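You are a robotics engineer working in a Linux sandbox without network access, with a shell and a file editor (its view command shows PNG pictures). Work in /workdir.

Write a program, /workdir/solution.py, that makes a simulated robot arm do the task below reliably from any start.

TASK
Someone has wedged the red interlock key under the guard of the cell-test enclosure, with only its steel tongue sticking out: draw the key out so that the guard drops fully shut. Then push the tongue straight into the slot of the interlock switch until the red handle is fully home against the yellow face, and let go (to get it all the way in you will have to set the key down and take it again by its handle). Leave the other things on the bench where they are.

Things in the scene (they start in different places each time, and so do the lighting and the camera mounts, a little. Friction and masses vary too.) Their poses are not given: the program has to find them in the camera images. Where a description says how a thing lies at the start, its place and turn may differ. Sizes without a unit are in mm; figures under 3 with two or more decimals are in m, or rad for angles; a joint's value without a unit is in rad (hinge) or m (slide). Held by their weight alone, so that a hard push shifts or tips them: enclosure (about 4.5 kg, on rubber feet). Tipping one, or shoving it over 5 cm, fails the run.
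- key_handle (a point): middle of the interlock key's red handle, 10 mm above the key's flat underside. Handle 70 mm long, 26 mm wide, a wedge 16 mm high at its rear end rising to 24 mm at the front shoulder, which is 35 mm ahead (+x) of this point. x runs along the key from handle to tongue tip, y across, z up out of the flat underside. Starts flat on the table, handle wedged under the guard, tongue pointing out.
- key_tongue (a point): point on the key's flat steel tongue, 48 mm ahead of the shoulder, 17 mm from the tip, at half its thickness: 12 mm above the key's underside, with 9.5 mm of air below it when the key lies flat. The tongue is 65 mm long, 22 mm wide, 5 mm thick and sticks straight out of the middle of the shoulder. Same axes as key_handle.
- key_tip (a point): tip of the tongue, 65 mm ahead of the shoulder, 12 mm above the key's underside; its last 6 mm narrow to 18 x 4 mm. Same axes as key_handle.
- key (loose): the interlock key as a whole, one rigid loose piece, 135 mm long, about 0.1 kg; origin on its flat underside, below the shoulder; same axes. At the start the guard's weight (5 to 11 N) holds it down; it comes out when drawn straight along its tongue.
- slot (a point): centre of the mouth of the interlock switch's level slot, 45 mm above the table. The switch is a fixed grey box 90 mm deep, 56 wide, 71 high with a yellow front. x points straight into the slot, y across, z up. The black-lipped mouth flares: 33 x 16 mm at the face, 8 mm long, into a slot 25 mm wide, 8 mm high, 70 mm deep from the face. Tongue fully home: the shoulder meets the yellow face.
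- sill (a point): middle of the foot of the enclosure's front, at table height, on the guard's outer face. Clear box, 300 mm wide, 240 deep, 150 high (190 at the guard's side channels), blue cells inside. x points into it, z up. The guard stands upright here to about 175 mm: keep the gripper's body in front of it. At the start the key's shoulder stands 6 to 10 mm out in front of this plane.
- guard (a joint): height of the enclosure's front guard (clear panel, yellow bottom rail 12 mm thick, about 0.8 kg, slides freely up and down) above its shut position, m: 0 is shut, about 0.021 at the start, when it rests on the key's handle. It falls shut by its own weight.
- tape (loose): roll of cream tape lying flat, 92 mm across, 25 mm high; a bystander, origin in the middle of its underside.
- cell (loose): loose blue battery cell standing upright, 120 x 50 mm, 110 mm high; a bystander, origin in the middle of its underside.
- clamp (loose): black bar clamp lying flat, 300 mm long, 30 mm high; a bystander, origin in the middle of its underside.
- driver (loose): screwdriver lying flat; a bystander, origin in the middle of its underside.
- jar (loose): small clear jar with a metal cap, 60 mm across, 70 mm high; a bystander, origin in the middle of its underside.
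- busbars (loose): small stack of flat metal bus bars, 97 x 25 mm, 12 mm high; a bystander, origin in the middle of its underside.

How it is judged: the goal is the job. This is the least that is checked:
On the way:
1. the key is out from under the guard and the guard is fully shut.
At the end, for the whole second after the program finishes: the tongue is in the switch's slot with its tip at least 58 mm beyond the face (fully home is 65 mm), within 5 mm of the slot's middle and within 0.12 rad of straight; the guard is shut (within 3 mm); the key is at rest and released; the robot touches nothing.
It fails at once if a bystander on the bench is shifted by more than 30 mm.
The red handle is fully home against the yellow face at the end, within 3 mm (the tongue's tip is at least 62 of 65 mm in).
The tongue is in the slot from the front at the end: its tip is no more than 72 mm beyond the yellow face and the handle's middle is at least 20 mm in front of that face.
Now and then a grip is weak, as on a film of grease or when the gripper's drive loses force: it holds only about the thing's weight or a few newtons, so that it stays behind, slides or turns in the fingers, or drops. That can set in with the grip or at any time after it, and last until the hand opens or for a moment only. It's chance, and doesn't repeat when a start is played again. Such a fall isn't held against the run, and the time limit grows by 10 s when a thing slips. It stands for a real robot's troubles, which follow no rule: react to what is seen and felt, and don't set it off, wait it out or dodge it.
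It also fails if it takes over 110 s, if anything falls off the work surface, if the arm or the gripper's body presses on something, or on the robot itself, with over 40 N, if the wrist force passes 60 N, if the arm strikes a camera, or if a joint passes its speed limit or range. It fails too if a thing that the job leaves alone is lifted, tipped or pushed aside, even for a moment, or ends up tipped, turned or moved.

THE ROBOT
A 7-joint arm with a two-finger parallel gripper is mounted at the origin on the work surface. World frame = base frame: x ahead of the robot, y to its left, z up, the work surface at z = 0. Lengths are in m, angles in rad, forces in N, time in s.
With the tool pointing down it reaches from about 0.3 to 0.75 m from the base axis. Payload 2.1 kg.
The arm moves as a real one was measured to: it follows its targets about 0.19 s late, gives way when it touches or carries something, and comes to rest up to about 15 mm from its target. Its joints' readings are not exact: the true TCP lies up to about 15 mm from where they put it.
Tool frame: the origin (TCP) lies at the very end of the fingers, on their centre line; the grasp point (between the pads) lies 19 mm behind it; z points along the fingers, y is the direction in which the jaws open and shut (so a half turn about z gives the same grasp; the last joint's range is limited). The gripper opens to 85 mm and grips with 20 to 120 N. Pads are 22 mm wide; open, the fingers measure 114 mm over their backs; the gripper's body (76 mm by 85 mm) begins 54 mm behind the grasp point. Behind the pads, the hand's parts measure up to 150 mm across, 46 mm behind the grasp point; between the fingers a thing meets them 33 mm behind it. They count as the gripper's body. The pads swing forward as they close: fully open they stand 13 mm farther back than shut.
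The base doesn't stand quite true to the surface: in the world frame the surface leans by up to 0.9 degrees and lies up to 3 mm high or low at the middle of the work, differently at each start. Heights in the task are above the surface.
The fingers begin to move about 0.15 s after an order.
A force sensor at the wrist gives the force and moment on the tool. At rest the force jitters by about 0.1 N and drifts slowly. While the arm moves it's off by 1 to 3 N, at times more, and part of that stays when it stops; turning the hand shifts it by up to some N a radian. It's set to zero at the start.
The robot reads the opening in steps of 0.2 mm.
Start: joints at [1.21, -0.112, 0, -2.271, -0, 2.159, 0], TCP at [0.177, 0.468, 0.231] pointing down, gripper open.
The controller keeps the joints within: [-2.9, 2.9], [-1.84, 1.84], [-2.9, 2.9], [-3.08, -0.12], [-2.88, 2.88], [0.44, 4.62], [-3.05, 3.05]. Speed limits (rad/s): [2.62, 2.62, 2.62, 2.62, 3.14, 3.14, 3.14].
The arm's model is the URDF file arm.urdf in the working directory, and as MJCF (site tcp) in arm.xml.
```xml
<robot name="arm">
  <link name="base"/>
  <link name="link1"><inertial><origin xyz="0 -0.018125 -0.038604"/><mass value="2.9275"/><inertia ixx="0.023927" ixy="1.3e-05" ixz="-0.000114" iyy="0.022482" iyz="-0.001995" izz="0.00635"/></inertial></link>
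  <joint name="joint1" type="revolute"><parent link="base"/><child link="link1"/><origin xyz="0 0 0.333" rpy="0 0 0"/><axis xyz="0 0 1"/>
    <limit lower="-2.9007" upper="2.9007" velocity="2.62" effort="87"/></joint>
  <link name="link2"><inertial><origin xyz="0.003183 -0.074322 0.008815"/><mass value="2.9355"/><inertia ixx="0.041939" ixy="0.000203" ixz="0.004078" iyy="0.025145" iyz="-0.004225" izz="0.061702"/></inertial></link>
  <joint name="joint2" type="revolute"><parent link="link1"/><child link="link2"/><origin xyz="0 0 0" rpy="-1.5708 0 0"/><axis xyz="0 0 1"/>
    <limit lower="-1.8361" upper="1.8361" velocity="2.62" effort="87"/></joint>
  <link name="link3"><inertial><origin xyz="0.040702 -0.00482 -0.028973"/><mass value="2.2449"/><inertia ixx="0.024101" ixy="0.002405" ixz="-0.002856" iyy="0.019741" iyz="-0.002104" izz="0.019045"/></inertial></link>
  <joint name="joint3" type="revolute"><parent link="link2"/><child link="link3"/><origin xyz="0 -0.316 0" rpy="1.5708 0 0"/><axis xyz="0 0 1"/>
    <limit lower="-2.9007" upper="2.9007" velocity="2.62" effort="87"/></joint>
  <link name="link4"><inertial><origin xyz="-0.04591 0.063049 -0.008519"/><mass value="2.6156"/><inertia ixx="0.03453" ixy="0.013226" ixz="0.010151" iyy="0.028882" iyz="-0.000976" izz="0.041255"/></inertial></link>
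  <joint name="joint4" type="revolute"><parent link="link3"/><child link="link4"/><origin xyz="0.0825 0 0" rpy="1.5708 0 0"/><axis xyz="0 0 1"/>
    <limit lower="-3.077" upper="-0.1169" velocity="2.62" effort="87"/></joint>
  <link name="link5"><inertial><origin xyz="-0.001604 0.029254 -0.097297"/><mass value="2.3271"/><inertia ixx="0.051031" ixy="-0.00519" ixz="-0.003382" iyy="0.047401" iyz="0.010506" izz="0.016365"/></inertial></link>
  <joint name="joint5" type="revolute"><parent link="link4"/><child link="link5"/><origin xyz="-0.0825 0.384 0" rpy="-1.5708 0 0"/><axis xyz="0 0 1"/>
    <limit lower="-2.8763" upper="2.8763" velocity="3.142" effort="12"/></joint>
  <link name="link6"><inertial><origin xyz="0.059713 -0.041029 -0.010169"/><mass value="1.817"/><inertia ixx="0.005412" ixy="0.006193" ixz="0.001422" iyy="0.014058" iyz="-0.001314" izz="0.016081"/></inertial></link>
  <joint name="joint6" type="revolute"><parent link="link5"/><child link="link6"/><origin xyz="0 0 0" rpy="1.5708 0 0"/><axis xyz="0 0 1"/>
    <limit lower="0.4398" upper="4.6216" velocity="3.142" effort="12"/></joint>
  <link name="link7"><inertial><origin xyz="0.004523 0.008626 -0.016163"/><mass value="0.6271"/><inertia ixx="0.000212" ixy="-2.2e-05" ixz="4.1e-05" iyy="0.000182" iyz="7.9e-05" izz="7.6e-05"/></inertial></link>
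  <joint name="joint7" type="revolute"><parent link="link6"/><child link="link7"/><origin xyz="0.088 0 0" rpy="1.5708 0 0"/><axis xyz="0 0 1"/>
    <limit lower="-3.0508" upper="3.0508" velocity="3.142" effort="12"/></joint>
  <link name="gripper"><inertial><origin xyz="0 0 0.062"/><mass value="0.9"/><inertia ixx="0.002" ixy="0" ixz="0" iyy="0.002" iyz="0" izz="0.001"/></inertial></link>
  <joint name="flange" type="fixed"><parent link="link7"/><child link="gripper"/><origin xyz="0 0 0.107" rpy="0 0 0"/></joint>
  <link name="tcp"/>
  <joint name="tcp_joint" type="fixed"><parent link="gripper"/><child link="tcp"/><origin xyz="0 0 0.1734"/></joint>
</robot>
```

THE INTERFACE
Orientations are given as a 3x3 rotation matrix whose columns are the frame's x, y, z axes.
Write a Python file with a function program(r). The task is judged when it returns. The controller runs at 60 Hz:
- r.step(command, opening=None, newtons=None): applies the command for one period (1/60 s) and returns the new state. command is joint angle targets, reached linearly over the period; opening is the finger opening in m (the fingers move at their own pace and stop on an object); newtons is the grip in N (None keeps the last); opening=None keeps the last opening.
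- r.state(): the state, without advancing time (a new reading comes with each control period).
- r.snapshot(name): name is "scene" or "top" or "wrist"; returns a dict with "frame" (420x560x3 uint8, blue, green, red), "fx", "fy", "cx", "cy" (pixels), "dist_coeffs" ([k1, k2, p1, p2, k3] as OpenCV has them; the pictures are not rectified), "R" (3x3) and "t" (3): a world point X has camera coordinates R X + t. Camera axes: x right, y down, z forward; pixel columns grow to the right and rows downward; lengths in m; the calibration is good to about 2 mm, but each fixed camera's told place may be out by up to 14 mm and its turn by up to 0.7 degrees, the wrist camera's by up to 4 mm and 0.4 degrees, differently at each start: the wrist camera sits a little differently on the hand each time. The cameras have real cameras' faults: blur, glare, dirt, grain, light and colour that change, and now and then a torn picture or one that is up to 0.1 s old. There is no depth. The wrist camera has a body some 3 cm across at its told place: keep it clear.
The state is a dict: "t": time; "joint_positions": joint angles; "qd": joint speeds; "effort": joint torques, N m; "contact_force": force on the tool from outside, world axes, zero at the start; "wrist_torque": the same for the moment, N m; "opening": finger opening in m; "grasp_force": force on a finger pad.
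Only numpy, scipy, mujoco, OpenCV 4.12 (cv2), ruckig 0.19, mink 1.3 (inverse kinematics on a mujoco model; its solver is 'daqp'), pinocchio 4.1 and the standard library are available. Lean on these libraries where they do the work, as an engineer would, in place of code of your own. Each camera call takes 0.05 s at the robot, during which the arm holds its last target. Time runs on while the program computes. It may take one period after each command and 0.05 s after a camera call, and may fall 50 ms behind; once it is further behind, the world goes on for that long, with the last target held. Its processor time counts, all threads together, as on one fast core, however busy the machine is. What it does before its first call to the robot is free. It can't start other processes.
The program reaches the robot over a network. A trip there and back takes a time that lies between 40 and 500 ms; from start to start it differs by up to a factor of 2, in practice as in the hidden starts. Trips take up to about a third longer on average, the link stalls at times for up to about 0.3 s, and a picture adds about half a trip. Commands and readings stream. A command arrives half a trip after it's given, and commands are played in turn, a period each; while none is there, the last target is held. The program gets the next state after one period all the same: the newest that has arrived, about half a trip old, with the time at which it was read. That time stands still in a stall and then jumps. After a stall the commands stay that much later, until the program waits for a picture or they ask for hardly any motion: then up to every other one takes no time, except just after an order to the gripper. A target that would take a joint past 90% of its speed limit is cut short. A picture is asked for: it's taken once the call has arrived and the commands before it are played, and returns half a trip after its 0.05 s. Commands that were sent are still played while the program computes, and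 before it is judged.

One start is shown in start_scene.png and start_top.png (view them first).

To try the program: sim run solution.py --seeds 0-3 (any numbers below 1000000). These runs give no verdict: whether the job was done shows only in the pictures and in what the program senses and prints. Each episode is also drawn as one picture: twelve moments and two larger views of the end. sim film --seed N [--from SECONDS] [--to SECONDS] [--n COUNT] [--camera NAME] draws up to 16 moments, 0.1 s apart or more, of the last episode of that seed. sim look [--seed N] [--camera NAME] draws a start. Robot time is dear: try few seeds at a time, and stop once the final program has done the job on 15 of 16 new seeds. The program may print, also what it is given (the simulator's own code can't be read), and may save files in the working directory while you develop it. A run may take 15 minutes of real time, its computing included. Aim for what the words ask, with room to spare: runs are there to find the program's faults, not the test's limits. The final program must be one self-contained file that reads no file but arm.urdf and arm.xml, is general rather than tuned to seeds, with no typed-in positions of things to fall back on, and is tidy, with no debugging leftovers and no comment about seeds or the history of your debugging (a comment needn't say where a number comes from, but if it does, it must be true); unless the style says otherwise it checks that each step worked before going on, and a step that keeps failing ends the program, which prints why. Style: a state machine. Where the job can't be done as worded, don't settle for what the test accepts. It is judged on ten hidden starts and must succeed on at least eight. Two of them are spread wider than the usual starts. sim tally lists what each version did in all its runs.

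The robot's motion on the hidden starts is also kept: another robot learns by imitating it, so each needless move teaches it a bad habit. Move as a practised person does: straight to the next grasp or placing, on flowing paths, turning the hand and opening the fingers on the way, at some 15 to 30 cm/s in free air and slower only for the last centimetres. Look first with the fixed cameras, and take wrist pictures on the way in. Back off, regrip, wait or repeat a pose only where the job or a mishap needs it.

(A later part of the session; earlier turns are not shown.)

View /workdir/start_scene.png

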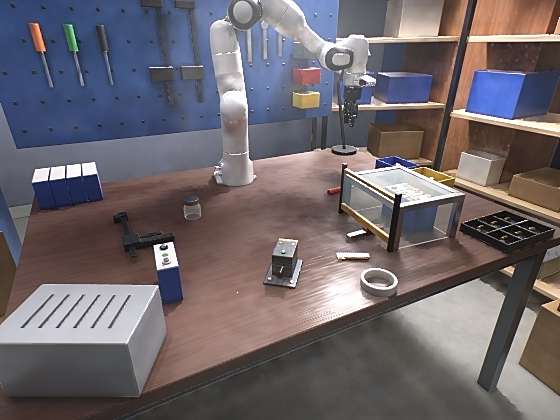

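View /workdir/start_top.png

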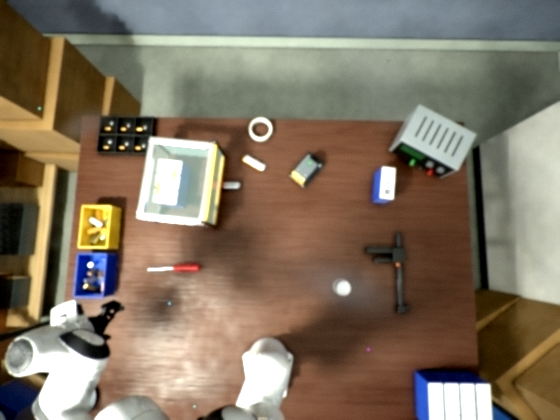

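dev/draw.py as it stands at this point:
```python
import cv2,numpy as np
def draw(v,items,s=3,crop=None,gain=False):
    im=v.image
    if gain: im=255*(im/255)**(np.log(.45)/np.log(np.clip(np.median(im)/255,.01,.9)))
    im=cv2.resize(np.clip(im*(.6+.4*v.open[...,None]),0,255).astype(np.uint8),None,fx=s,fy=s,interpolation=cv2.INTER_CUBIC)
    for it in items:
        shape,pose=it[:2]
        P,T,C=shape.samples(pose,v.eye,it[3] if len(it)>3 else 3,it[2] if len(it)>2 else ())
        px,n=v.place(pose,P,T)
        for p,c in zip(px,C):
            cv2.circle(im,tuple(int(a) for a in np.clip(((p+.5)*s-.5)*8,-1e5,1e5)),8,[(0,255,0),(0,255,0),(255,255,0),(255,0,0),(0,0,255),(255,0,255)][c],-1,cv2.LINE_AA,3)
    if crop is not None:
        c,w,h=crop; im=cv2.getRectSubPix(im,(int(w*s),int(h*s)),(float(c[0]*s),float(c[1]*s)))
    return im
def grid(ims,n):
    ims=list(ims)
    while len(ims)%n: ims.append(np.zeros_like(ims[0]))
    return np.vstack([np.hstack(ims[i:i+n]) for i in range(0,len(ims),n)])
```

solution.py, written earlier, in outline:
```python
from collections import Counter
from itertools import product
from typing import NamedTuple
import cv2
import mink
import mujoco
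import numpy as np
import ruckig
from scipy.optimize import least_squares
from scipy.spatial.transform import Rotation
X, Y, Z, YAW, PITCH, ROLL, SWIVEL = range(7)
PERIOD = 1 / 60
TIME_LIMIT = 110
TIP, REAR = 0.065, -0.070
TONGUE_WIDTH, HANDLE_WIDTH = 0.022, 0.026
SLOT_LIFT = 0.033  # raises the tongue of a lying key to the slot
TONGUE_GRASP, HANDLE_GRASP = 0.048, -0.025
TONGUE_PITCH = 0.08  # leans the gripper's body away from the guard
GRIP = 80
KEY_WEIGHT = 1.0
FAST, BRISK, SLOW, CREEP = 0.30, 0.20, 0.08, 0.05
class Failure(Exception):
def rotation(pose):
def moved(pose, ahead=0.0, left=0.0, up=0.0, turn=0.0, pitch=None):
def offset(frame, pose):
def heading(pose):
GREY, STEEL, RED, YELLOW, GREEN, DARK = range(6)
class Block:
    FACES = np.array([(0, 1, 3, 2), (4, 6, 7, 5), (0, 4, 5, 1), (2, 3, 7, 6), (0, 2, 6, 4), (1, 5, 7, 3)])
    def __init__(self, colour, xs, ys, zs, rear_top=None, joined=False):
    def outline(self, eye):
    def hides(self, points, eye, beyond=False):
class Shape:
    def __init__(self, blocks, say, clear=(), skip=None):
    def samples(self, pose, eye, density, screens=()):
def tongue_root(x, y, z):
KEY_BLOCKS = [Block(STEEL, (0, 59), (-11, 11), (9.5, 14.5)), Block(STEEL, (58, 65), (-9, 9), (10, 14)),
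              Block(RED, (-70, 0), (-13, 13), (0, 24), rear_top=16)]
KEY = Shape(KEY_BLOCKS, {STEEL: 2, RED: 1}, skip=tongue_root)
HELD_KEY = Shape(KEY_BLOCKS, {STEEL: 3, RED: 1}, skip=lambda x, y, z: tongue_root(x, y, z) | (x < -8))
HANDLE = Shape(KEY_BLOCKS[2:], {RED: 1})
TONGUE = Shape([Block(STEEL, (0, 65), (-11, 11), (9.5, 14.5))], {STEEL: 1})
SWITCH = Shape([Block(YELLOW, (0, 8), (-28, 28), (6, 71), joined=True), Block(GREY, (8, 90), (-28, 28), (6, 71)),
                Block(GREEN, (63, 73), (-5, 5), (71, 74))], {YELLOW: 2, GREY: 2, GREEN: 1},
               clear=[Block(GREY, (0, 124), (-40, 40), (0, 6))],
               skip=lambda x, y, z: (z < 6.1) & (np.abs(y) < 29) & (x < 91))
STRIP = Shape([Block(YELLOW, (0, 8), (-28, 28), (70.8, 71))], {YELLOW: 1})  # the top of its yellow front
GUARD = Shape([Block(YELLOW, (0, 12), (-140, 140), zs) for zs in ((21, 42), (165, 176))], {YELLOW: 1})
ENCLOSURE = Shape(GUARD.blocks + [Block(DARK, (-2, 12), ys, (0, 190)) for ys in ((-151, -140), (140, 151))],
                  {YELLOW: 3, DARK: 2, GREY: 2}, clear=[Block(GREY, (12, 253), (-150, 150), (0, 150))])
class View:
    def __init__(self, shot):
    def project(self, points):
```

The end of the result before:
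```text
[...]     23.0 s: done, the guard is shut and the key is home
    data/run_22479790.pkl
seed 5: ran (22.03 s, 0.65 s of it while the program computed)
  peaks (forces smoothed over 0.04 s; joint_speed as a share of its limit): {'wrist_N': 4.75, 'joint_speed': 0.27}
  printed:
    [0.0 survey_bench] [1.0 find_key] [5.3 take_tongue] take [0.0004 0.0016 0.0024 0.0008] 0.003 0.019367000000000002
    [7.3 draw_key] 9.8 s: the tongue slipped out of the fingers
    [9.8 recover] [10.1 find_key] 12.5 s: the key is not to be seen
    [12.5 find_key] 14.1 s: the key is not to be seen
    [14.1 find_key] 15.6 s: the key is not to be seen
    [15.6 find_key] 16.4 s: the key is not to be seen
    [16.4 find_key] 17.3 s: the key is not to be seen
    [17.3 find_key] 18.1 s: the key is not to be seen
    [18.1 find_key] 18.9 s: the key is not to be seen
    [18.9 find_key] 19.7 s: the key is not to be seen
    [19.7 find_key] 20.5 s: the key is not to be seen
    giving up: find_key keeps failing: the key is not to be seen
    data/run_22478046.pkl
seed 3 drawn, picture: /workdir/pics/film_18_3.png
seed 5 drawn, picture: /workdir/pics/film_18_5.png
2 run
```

View /workdir/pics/film_18_3.png

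```bash
cd /workdir; cat > dev/show.py <<'E'
import sys,pickle;sys.path.insert(0,'.');sys.path.insert(0,'dev')
from solution import *;from draw import grid
np.set_printoptions(precision=1,suppress=True,linewidth=200)
log,shots,ev=pickle.load(open(sys.argv[1],'rb'));k=Kinematics()
for i in range(0,len(log),int(sys.argv[3]) if len(sys.argv)>3 else 8):
    c,o,s,g,n=log[i]
    if n in sys.argv[2].split(','):print(n,'%.2f'%s['t'],g[:5]*1e3,k.posture(s['joint_positions'])[:5]*1e3,s['contact_force'],o,'%.1f %.0f'%(s['opening']*1e3,s['grasp_force']))
cv2.imwrite('pics/z.png',grid([c['frame'] for n,c,_,_ in shots if n=='wrist'][:9],3))
E
python dev/show.py data/run_22479790.pkl draw_key,push_in 12; python dev/show.py data/run_22478046.pkl take_tongue,draw_key,recover
```

View /workdir/pics/z.png

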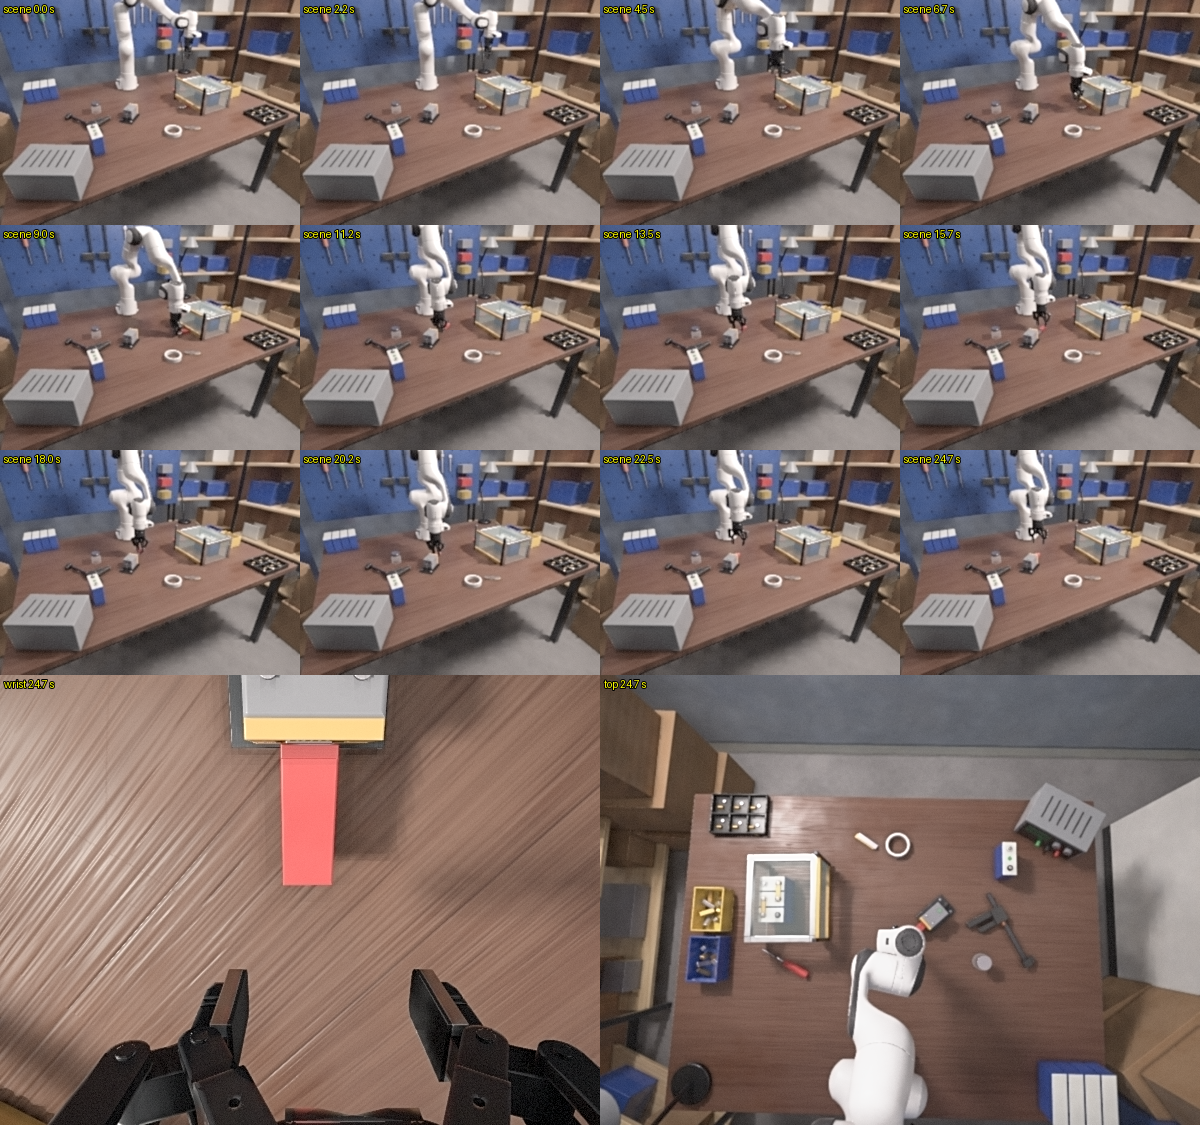

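```text
draw_key 7.95 [  535.6   171.4     6.1 -1590.     80.1] [  536.4   174.4     7.2 -1587.7    81.4] [-2.4 -1.4  2.7] 0.0 19.2 78
draw_key 8.14 [  535.5   155.9     6.4 -1589.9    80.5] [  536.4   174.4     7.2 -1587.7    81.4] [-2.2 -1.4  2.9] 0.0 19.2 78
draw_key 8.37 [  535.4   139.9     6.8 -1589.7    80.8] [  536.4   174.4     7.2 -1587.6    81.4] [-2.3 -1.6  2.7] 0.0 19.2 78
draw_key 8.56 [  535.3   123.9     7.1 -1589.5    81.2] [  536.6   173.6     7.3 -1586.8    82. ] [-1.   4.7  1.5] 0.0 19.2 78
draw_key 8.73 [  535.1   108.3     7.3 -1589.5    81.4] [  536.4   162.4     7.7 -1589.7    81.4] [-0.3  3.8 -1.4] 0.0 19.2 78
draw_key 8.96 [  534.9    96.9    11.  -1589.5    81.4] [  536.2   142.1     7.5 -1591.7    80.3] [ 0.3  3.3 -0.8] 0.0 19.2 78
draw_key 9.11 [  534.2    95.4    23.9 -1584.9    81.4] [  536.    129.8     7.5 -1591.8    80.4] [ 0.1  3.5 -1.1] 0.0 19.2 78
draw_key 9.32 [  525.5    81.6    25.3 -1529.2    81.4] [  535.8   116.1     7.8 -1590.7    82.7] [-0.6  2.7 -1.3] 0.0 19.2 78
draw_key 9.53 [  508.6    55.     25.3 -1421.2    81.4] [  535.5   105.      8.2 -1588.7    83.5] [-0.5 -0.4 -1.4] 0.0 19.2 78
draw_key 9.73 [  491.     27.1    25.3 -1308.2    81.4] [  535.9    98.     18.4 -1589.6    84.1] [-0.1 -0.2 -1. ] 0.0 19.2 78
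draw_key 9.94 [  473.4    -0.8    25.3 -1195.3    81.4] [  531.3    91.     25.5 -1558.8    83. ] [-0.   0.6 -0.6] 0.0 19.2 78
draw_key 10.12 [  455.7   -28.7    25.3 -1082.3    81.4] [  518.1    70.2    24.9 -1475.4    81.6] [-0.8  1.1 -1.5] 0.0 19.2 78
draw_key 10.28 [ 438.1  -56.6   25.3 -969.3   81.4] [  505.3    48.8    24.2 -1393.8    81.5] [-0.  -0.3 -1.2] 0.0 19.2 78
draw_key 10.54 [ 422.3  -81.7   25.3 -867.6   81.4] [  482.     11.8    24.1 -1245.2    83.2] [-0.7  0.5 -0.6] 0.0 19.2 78
draw_key 10.69 [ 415.7  -92.1   21.4 -825.8   81.4] [  468.8    -8.8    24.3 -1160.4    83.5] [-1.   0.3 -1.2] 0.0 19.2 78
draw_key 10.96 [ 415.5  -92.4    7.3 -824.5   81.4] [  445.2   -45.7    24.4 -1009.7    83.9] [-1.4  0.4 -1.2] 0.0 19.2 78
draw_key 11.08 [ 415.5  -92.4    5.3 -824.5   81.4] [ 434.2  -63.    24.4 -939.5   84. ] [-1.3  0.6 -2.1] 0.0 19.2 78
draw_key 11.37 [ 415.5  -92.4    5.3 -824.5   81.4] [ 418.5  -86.8   24.3 -840.4   84. ] [-1.1  0.  -0.7] 0.036 19.2 78
push_in 18.23 [ 382.8  -61.7   37.7 -796.2    0.3] [ 383.5  -57.6   38.  -791.9    0.3] [-1.1  0.4 -1.3] 0.0 24.1 81
push_in 18.40 [ 388.2  -68.6   37.7 -805.7    0.3] [ 383.5  -57.6   37.9 -791.9    0.3] [-1.3  0.3 -1.4] 0.0 24.1 81
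push_in 18.60 [ 395.1  -75.8   37.7 -805.8    0.3] [ 383.5  -57.5   37.9 -791.9    0.3] [-1.3  0.3 -1.4] 0.0 24.1 81
push_in 18.82 [ 402.   -83.    37.7 -805.8    0.3] [ 383.6  -59.2   38.1 -794.3    0.1] [-1.5  0.6 -1.4] 0.0 24.1 81
push_in 19.02 [ 408.9  -90.2   37.7 -805.8    0.3] [ 387.9  -66.2   38.3 -804.2   -2.3] [-1.4  0.  -1.2] 0.0 24.1 81
push_in 19.22 [ 415.9  -97.4   37.7 -805.8    0.3] [ 395.6  -73.7   38.8 -805.9   -5.3] [-1.5  0.1 -1.4] 0.0 24.1 81
push_in 19.41 [ 422.8 -104.6   37.7 -805.8    0.3] [ 402.7  -80.9   39.1 -806.4   -6.1] [-1.4 -0.1 -1.3] 0.0 24.1 81
push_in 19.62 [ 429.7 -111.8   37.7 -805.8    0.3] [ 410.   -88.4   39.2 -806.5   -6.3] [-1.3  0.1 -1.3] 0.0 24.1 81
push_in 19.82 [ 436.  -118.4   37.7 -805.8    0.3] [ 416.3  -95.5   39.  -806.9   -5.7] [-1.1 -0.2 -1.4] 0.0 24.1 81
push_in 20.01 [ 436.6 -119.    37.7 -805.8    0.3] [ 421.6 -101.3   38.8 -807.3   -5.3] [-1.8  0.5 -1.2] 0.0 24.1 81
push_in 20.18 [ 436.6 -119.    37.7 -805.8    0.3] [ 426.6 -107.    38.9 -807.5   -4.9] [-1.9 -0.2 -1.8] 0.0 24.1 81
push_in 20.39 [ 436.6 -119.    37.7 -805.8    0.3] [ 433.7 -115.    39.  -807.8   -4.7] [-2.2 -0.4 -1.6] 0.0 24.1 81
take_tongue 5.41 [  639.     98.     99.3 -1666.1    80. ] [  639.6    95.4   100.3 -1666.6    76.3] [-0.3 -0.7  0.4] 0.044 85.1 0
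take_tongue 5.51 [  640.8   102.4    92.4 -1674.2    80. ] [  639.6    95.4   100.3 -1666.7    76.3] [-0.4 -0.9  0.4] 0.044 85.1 0
take_tongue 5.66 [  644.7   112.3    77.  -1692.3    80. ] [  639.6    95.4   100.3 -1666.6    76.3] [-0.4 -0.9  0.3] 0.044 85.1 0
take_tongue 5.78 [  649.7   124.8    57.4 -1715.3    80. ] [  639.6    95.6   100.3 -1666.6    76.5] [-0.4 -1.2  0.6] 0.044 85.1 0
take_tongue 5.93 [  653.4   134.4    42.5 -1732.8    80. ] [  639.5    98.3    98.3 -1665.7    79.2] [-0.9 -1.2  1.1] 0.044 71.7 0
take_tongue 6.07 [  655.1   138.5    32.7 -1740.3    80. ] [  641.3   104.     89.7 -1677.2    80.8] [-0.4 -2.1  1.1] 0.044 52.3 0
take_tongue 6.19 [  655.2   138.8    22.2 -1740.9    80. ] [  645.2   113.9    74.6 -1695.7    81.9] [-0.6 -1.9  0.4] 0.044 44.0 0
take_tongue 6.33 [  655.2   138.8    11.9 -1740.9    80. ] [  649.6   126.6    55.  -1717.2    82. ] [-0.7 -0.6 -0.5] 0.044 44.0 0
take_tongue 6.47 [  655.2   138.8     7.7 -1740.9    80. ] [  652.7   135.1    41.3 -1732.1    81.6] [-0.1 -0.7 -0.4] 0.044 44.0 0
take_tongue 6.59 [  655.2   138.8     7.6 -1740.9    80. ] [  653.8   137.8    32.9 -1737.3    81.4] [-0.5 -0.3  0.1] 0.0 44.0 0
take_tongue 6.75 [  655.2   138.8     7.6 -1740.9    80. ] [  654.4   137.7    22.5 -1740.1    81.2] [-0.2 -1.6  0.5] 0.0 44.0 0
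take_tongue 6.88 [  655.2   138.8     7.6 -1740.9    80. ] [  654.7   137.7    14.1 -1741.1    81.4] [-0.2 -0.3 -0.5] 0.0 44.0 0
take_tongue 7.02 [  655.2   138.8     7.6 -1740.9    80. ] [  654.7   137.7     9.4 -1741.4    81.2] [-0.3 -0.7 -0.3] 0.0 44.0 0
take_tongue 7.14 [  655.2   138.8     7.6 -1740.9    80. ] [  655.1   137.8     9.2 -1741.4    81.3] [-0.5 -0.8 -0.1] 0.0 40.4 0
take_tongue 7.28 [  655.2   138.8     7.6 -1740.9    80. ] [  656.6   138.1    10.  -1741.     82.7] [-2.3 -2.4  3.2] 0.0 21.0 29
draw_key 7.41 [  655.    137.5     7.7 -1740.9    80.1] [  656.9   138.1    10.1 -1737.4    82.8] [-2.4 -2.7  2.6] 0.0 19.2 79
draw_key 7.54 [  653.8   129.      8.  -1740.8    80.5] [  656.9   138.1    10.2 -1737.2    82.8] [-2.6 -2.7  2.5] 0.0 19.2 79
draw_key 7.67 [  652.3   118.5     8.4 -1740.7    80.9] [  656.9   138.1    10.1 -1737.1    82.8] [-2.4 -2.8  2.6] 0.0 19.2 79
draw_key 7.80 [  650.7   108.      8.9 -1740.5    81.4] [  656.9   138.     10.1 -1737.1    82.7] [-2.7 -1.2  2.5] 0.0 19.2 79
draw_key 7.95 [  649.2    97.4     9.3 -1740.4    81.9] [  656.7   136.4    10.2 -1736.8    82.9] [0.4 3.7 0.6] 0.0 19.2 78
draw_key 8.03 [  647.7    86.9     9.7 -1740.2    82.4] [  655.6   131.3    10.2 -1739.4    82. ] [0.4 3.3 0.1] 0.0 19.2 78
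draw_key 8.21 [  646.1    76.6    10.  -1740.1    82.7] [  653.3   115.7    10.  -1741.5    80.1] [ 0.1  2.1 -0.1] 0.0 19.2 78
draw_key 8.33 [  644.4    66.5    10.1 -1740.1    82.7] [  651.8   104.6     9.8 -1741.9    79.3] [ 0.3  2.4 -0.1] 0.0 19.2 78
draw_key 8.47 [  643.5    61.6    15.  -1740.1    82.7] [  650.1    93.6     9.7 -1741.9    79.1] [ 0.6  2.3 -0.6] 0.0 19.2 78
draw_key 8.60 [  643.4    61.1    24.4 -1739.2    82.7] [  648.6    83.7     9.8 -1741.9    80.3] [ 0.1  2.3 -0.4] 0.0 19.2 78
draw_key 8.74 [  641.2    55.5    28.  -1723.2    82.7] [  647.6    77.7    10.6 -1741.     84.5] [ 0.6  1.7 -1. ] 0.0 19.2 78
draw_key 8.88 [  635.5    41.2    28.  -1682.3    82.7] [  645.7    70.1    10.8 -1739.5    84.2] [-0.1 -0.8 -0.5] 0.0 19.2 78
draw_key 9.01 [  627.3    20.1    28.  -1622.3    82.7] [  645.6    63.5    15.2 -1740.7    84.9] [-0.6 -1.5 -1.1] 0.0 19.2 78
draw_key 9.12 [  618.6    -1.8    28.  -1559.9    82.7] [  645.1    62.3    22.6 -1741.4    85.3] [-0.5 -0.2  0.1] 0.0 19.2 78
draw_key 9.25 [  610.    -23.8    28.  -1497.4    82.7] [  643.6    58.7    28.6 -1728.7    85.1] [ 0.1 -0.1  0.3] 0.0 19.2 78
draw_key 9.40 [  601.4   -45.7    28.  -1434.9    82.7] [  637.4    44.3    28.9 -1685.8    83.5] [ 0.1  0.4 -1.3] 0.0 19.2 78
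draw_key 9.54 [  592.8   -67.6    28.  -1372.5    82.7] [  629.2    21.8    28.2 -1625.5    82.5] [-0.3 -1.  -1.4] 0.0 19.2 78
draw_key 9.65 [  585.7   -85.7    28.  -1320.9    82.7] [  622.4     3.3    27.9 -1576.7    82.4] [ 0.1 -1.4 -0.1] 0.0 18.1 78
draw_key 9.78 [  583.1   -92.3    28.  -1302.2    82.7] [  613.9   -18.9    27.7 -1515.3    82.8] [ 0.1 -2.4 -0.6] 0.0 18.1 78
recover 9.94 [  583.1   -92.3    28.  -1302.2    82.7] [  603.7   -44.4    27.9 -1441.8    84. ] [-1.4 -1.  -1.1] 0.044 18.1 78
recover 10.07 [  583.1   -92.3    28.  -1302.2    82.7] [  595.2   -66.     28.  -1379.4    83.9] [-1.2 -1.7 -0.5] 0.044 18.1 78
```

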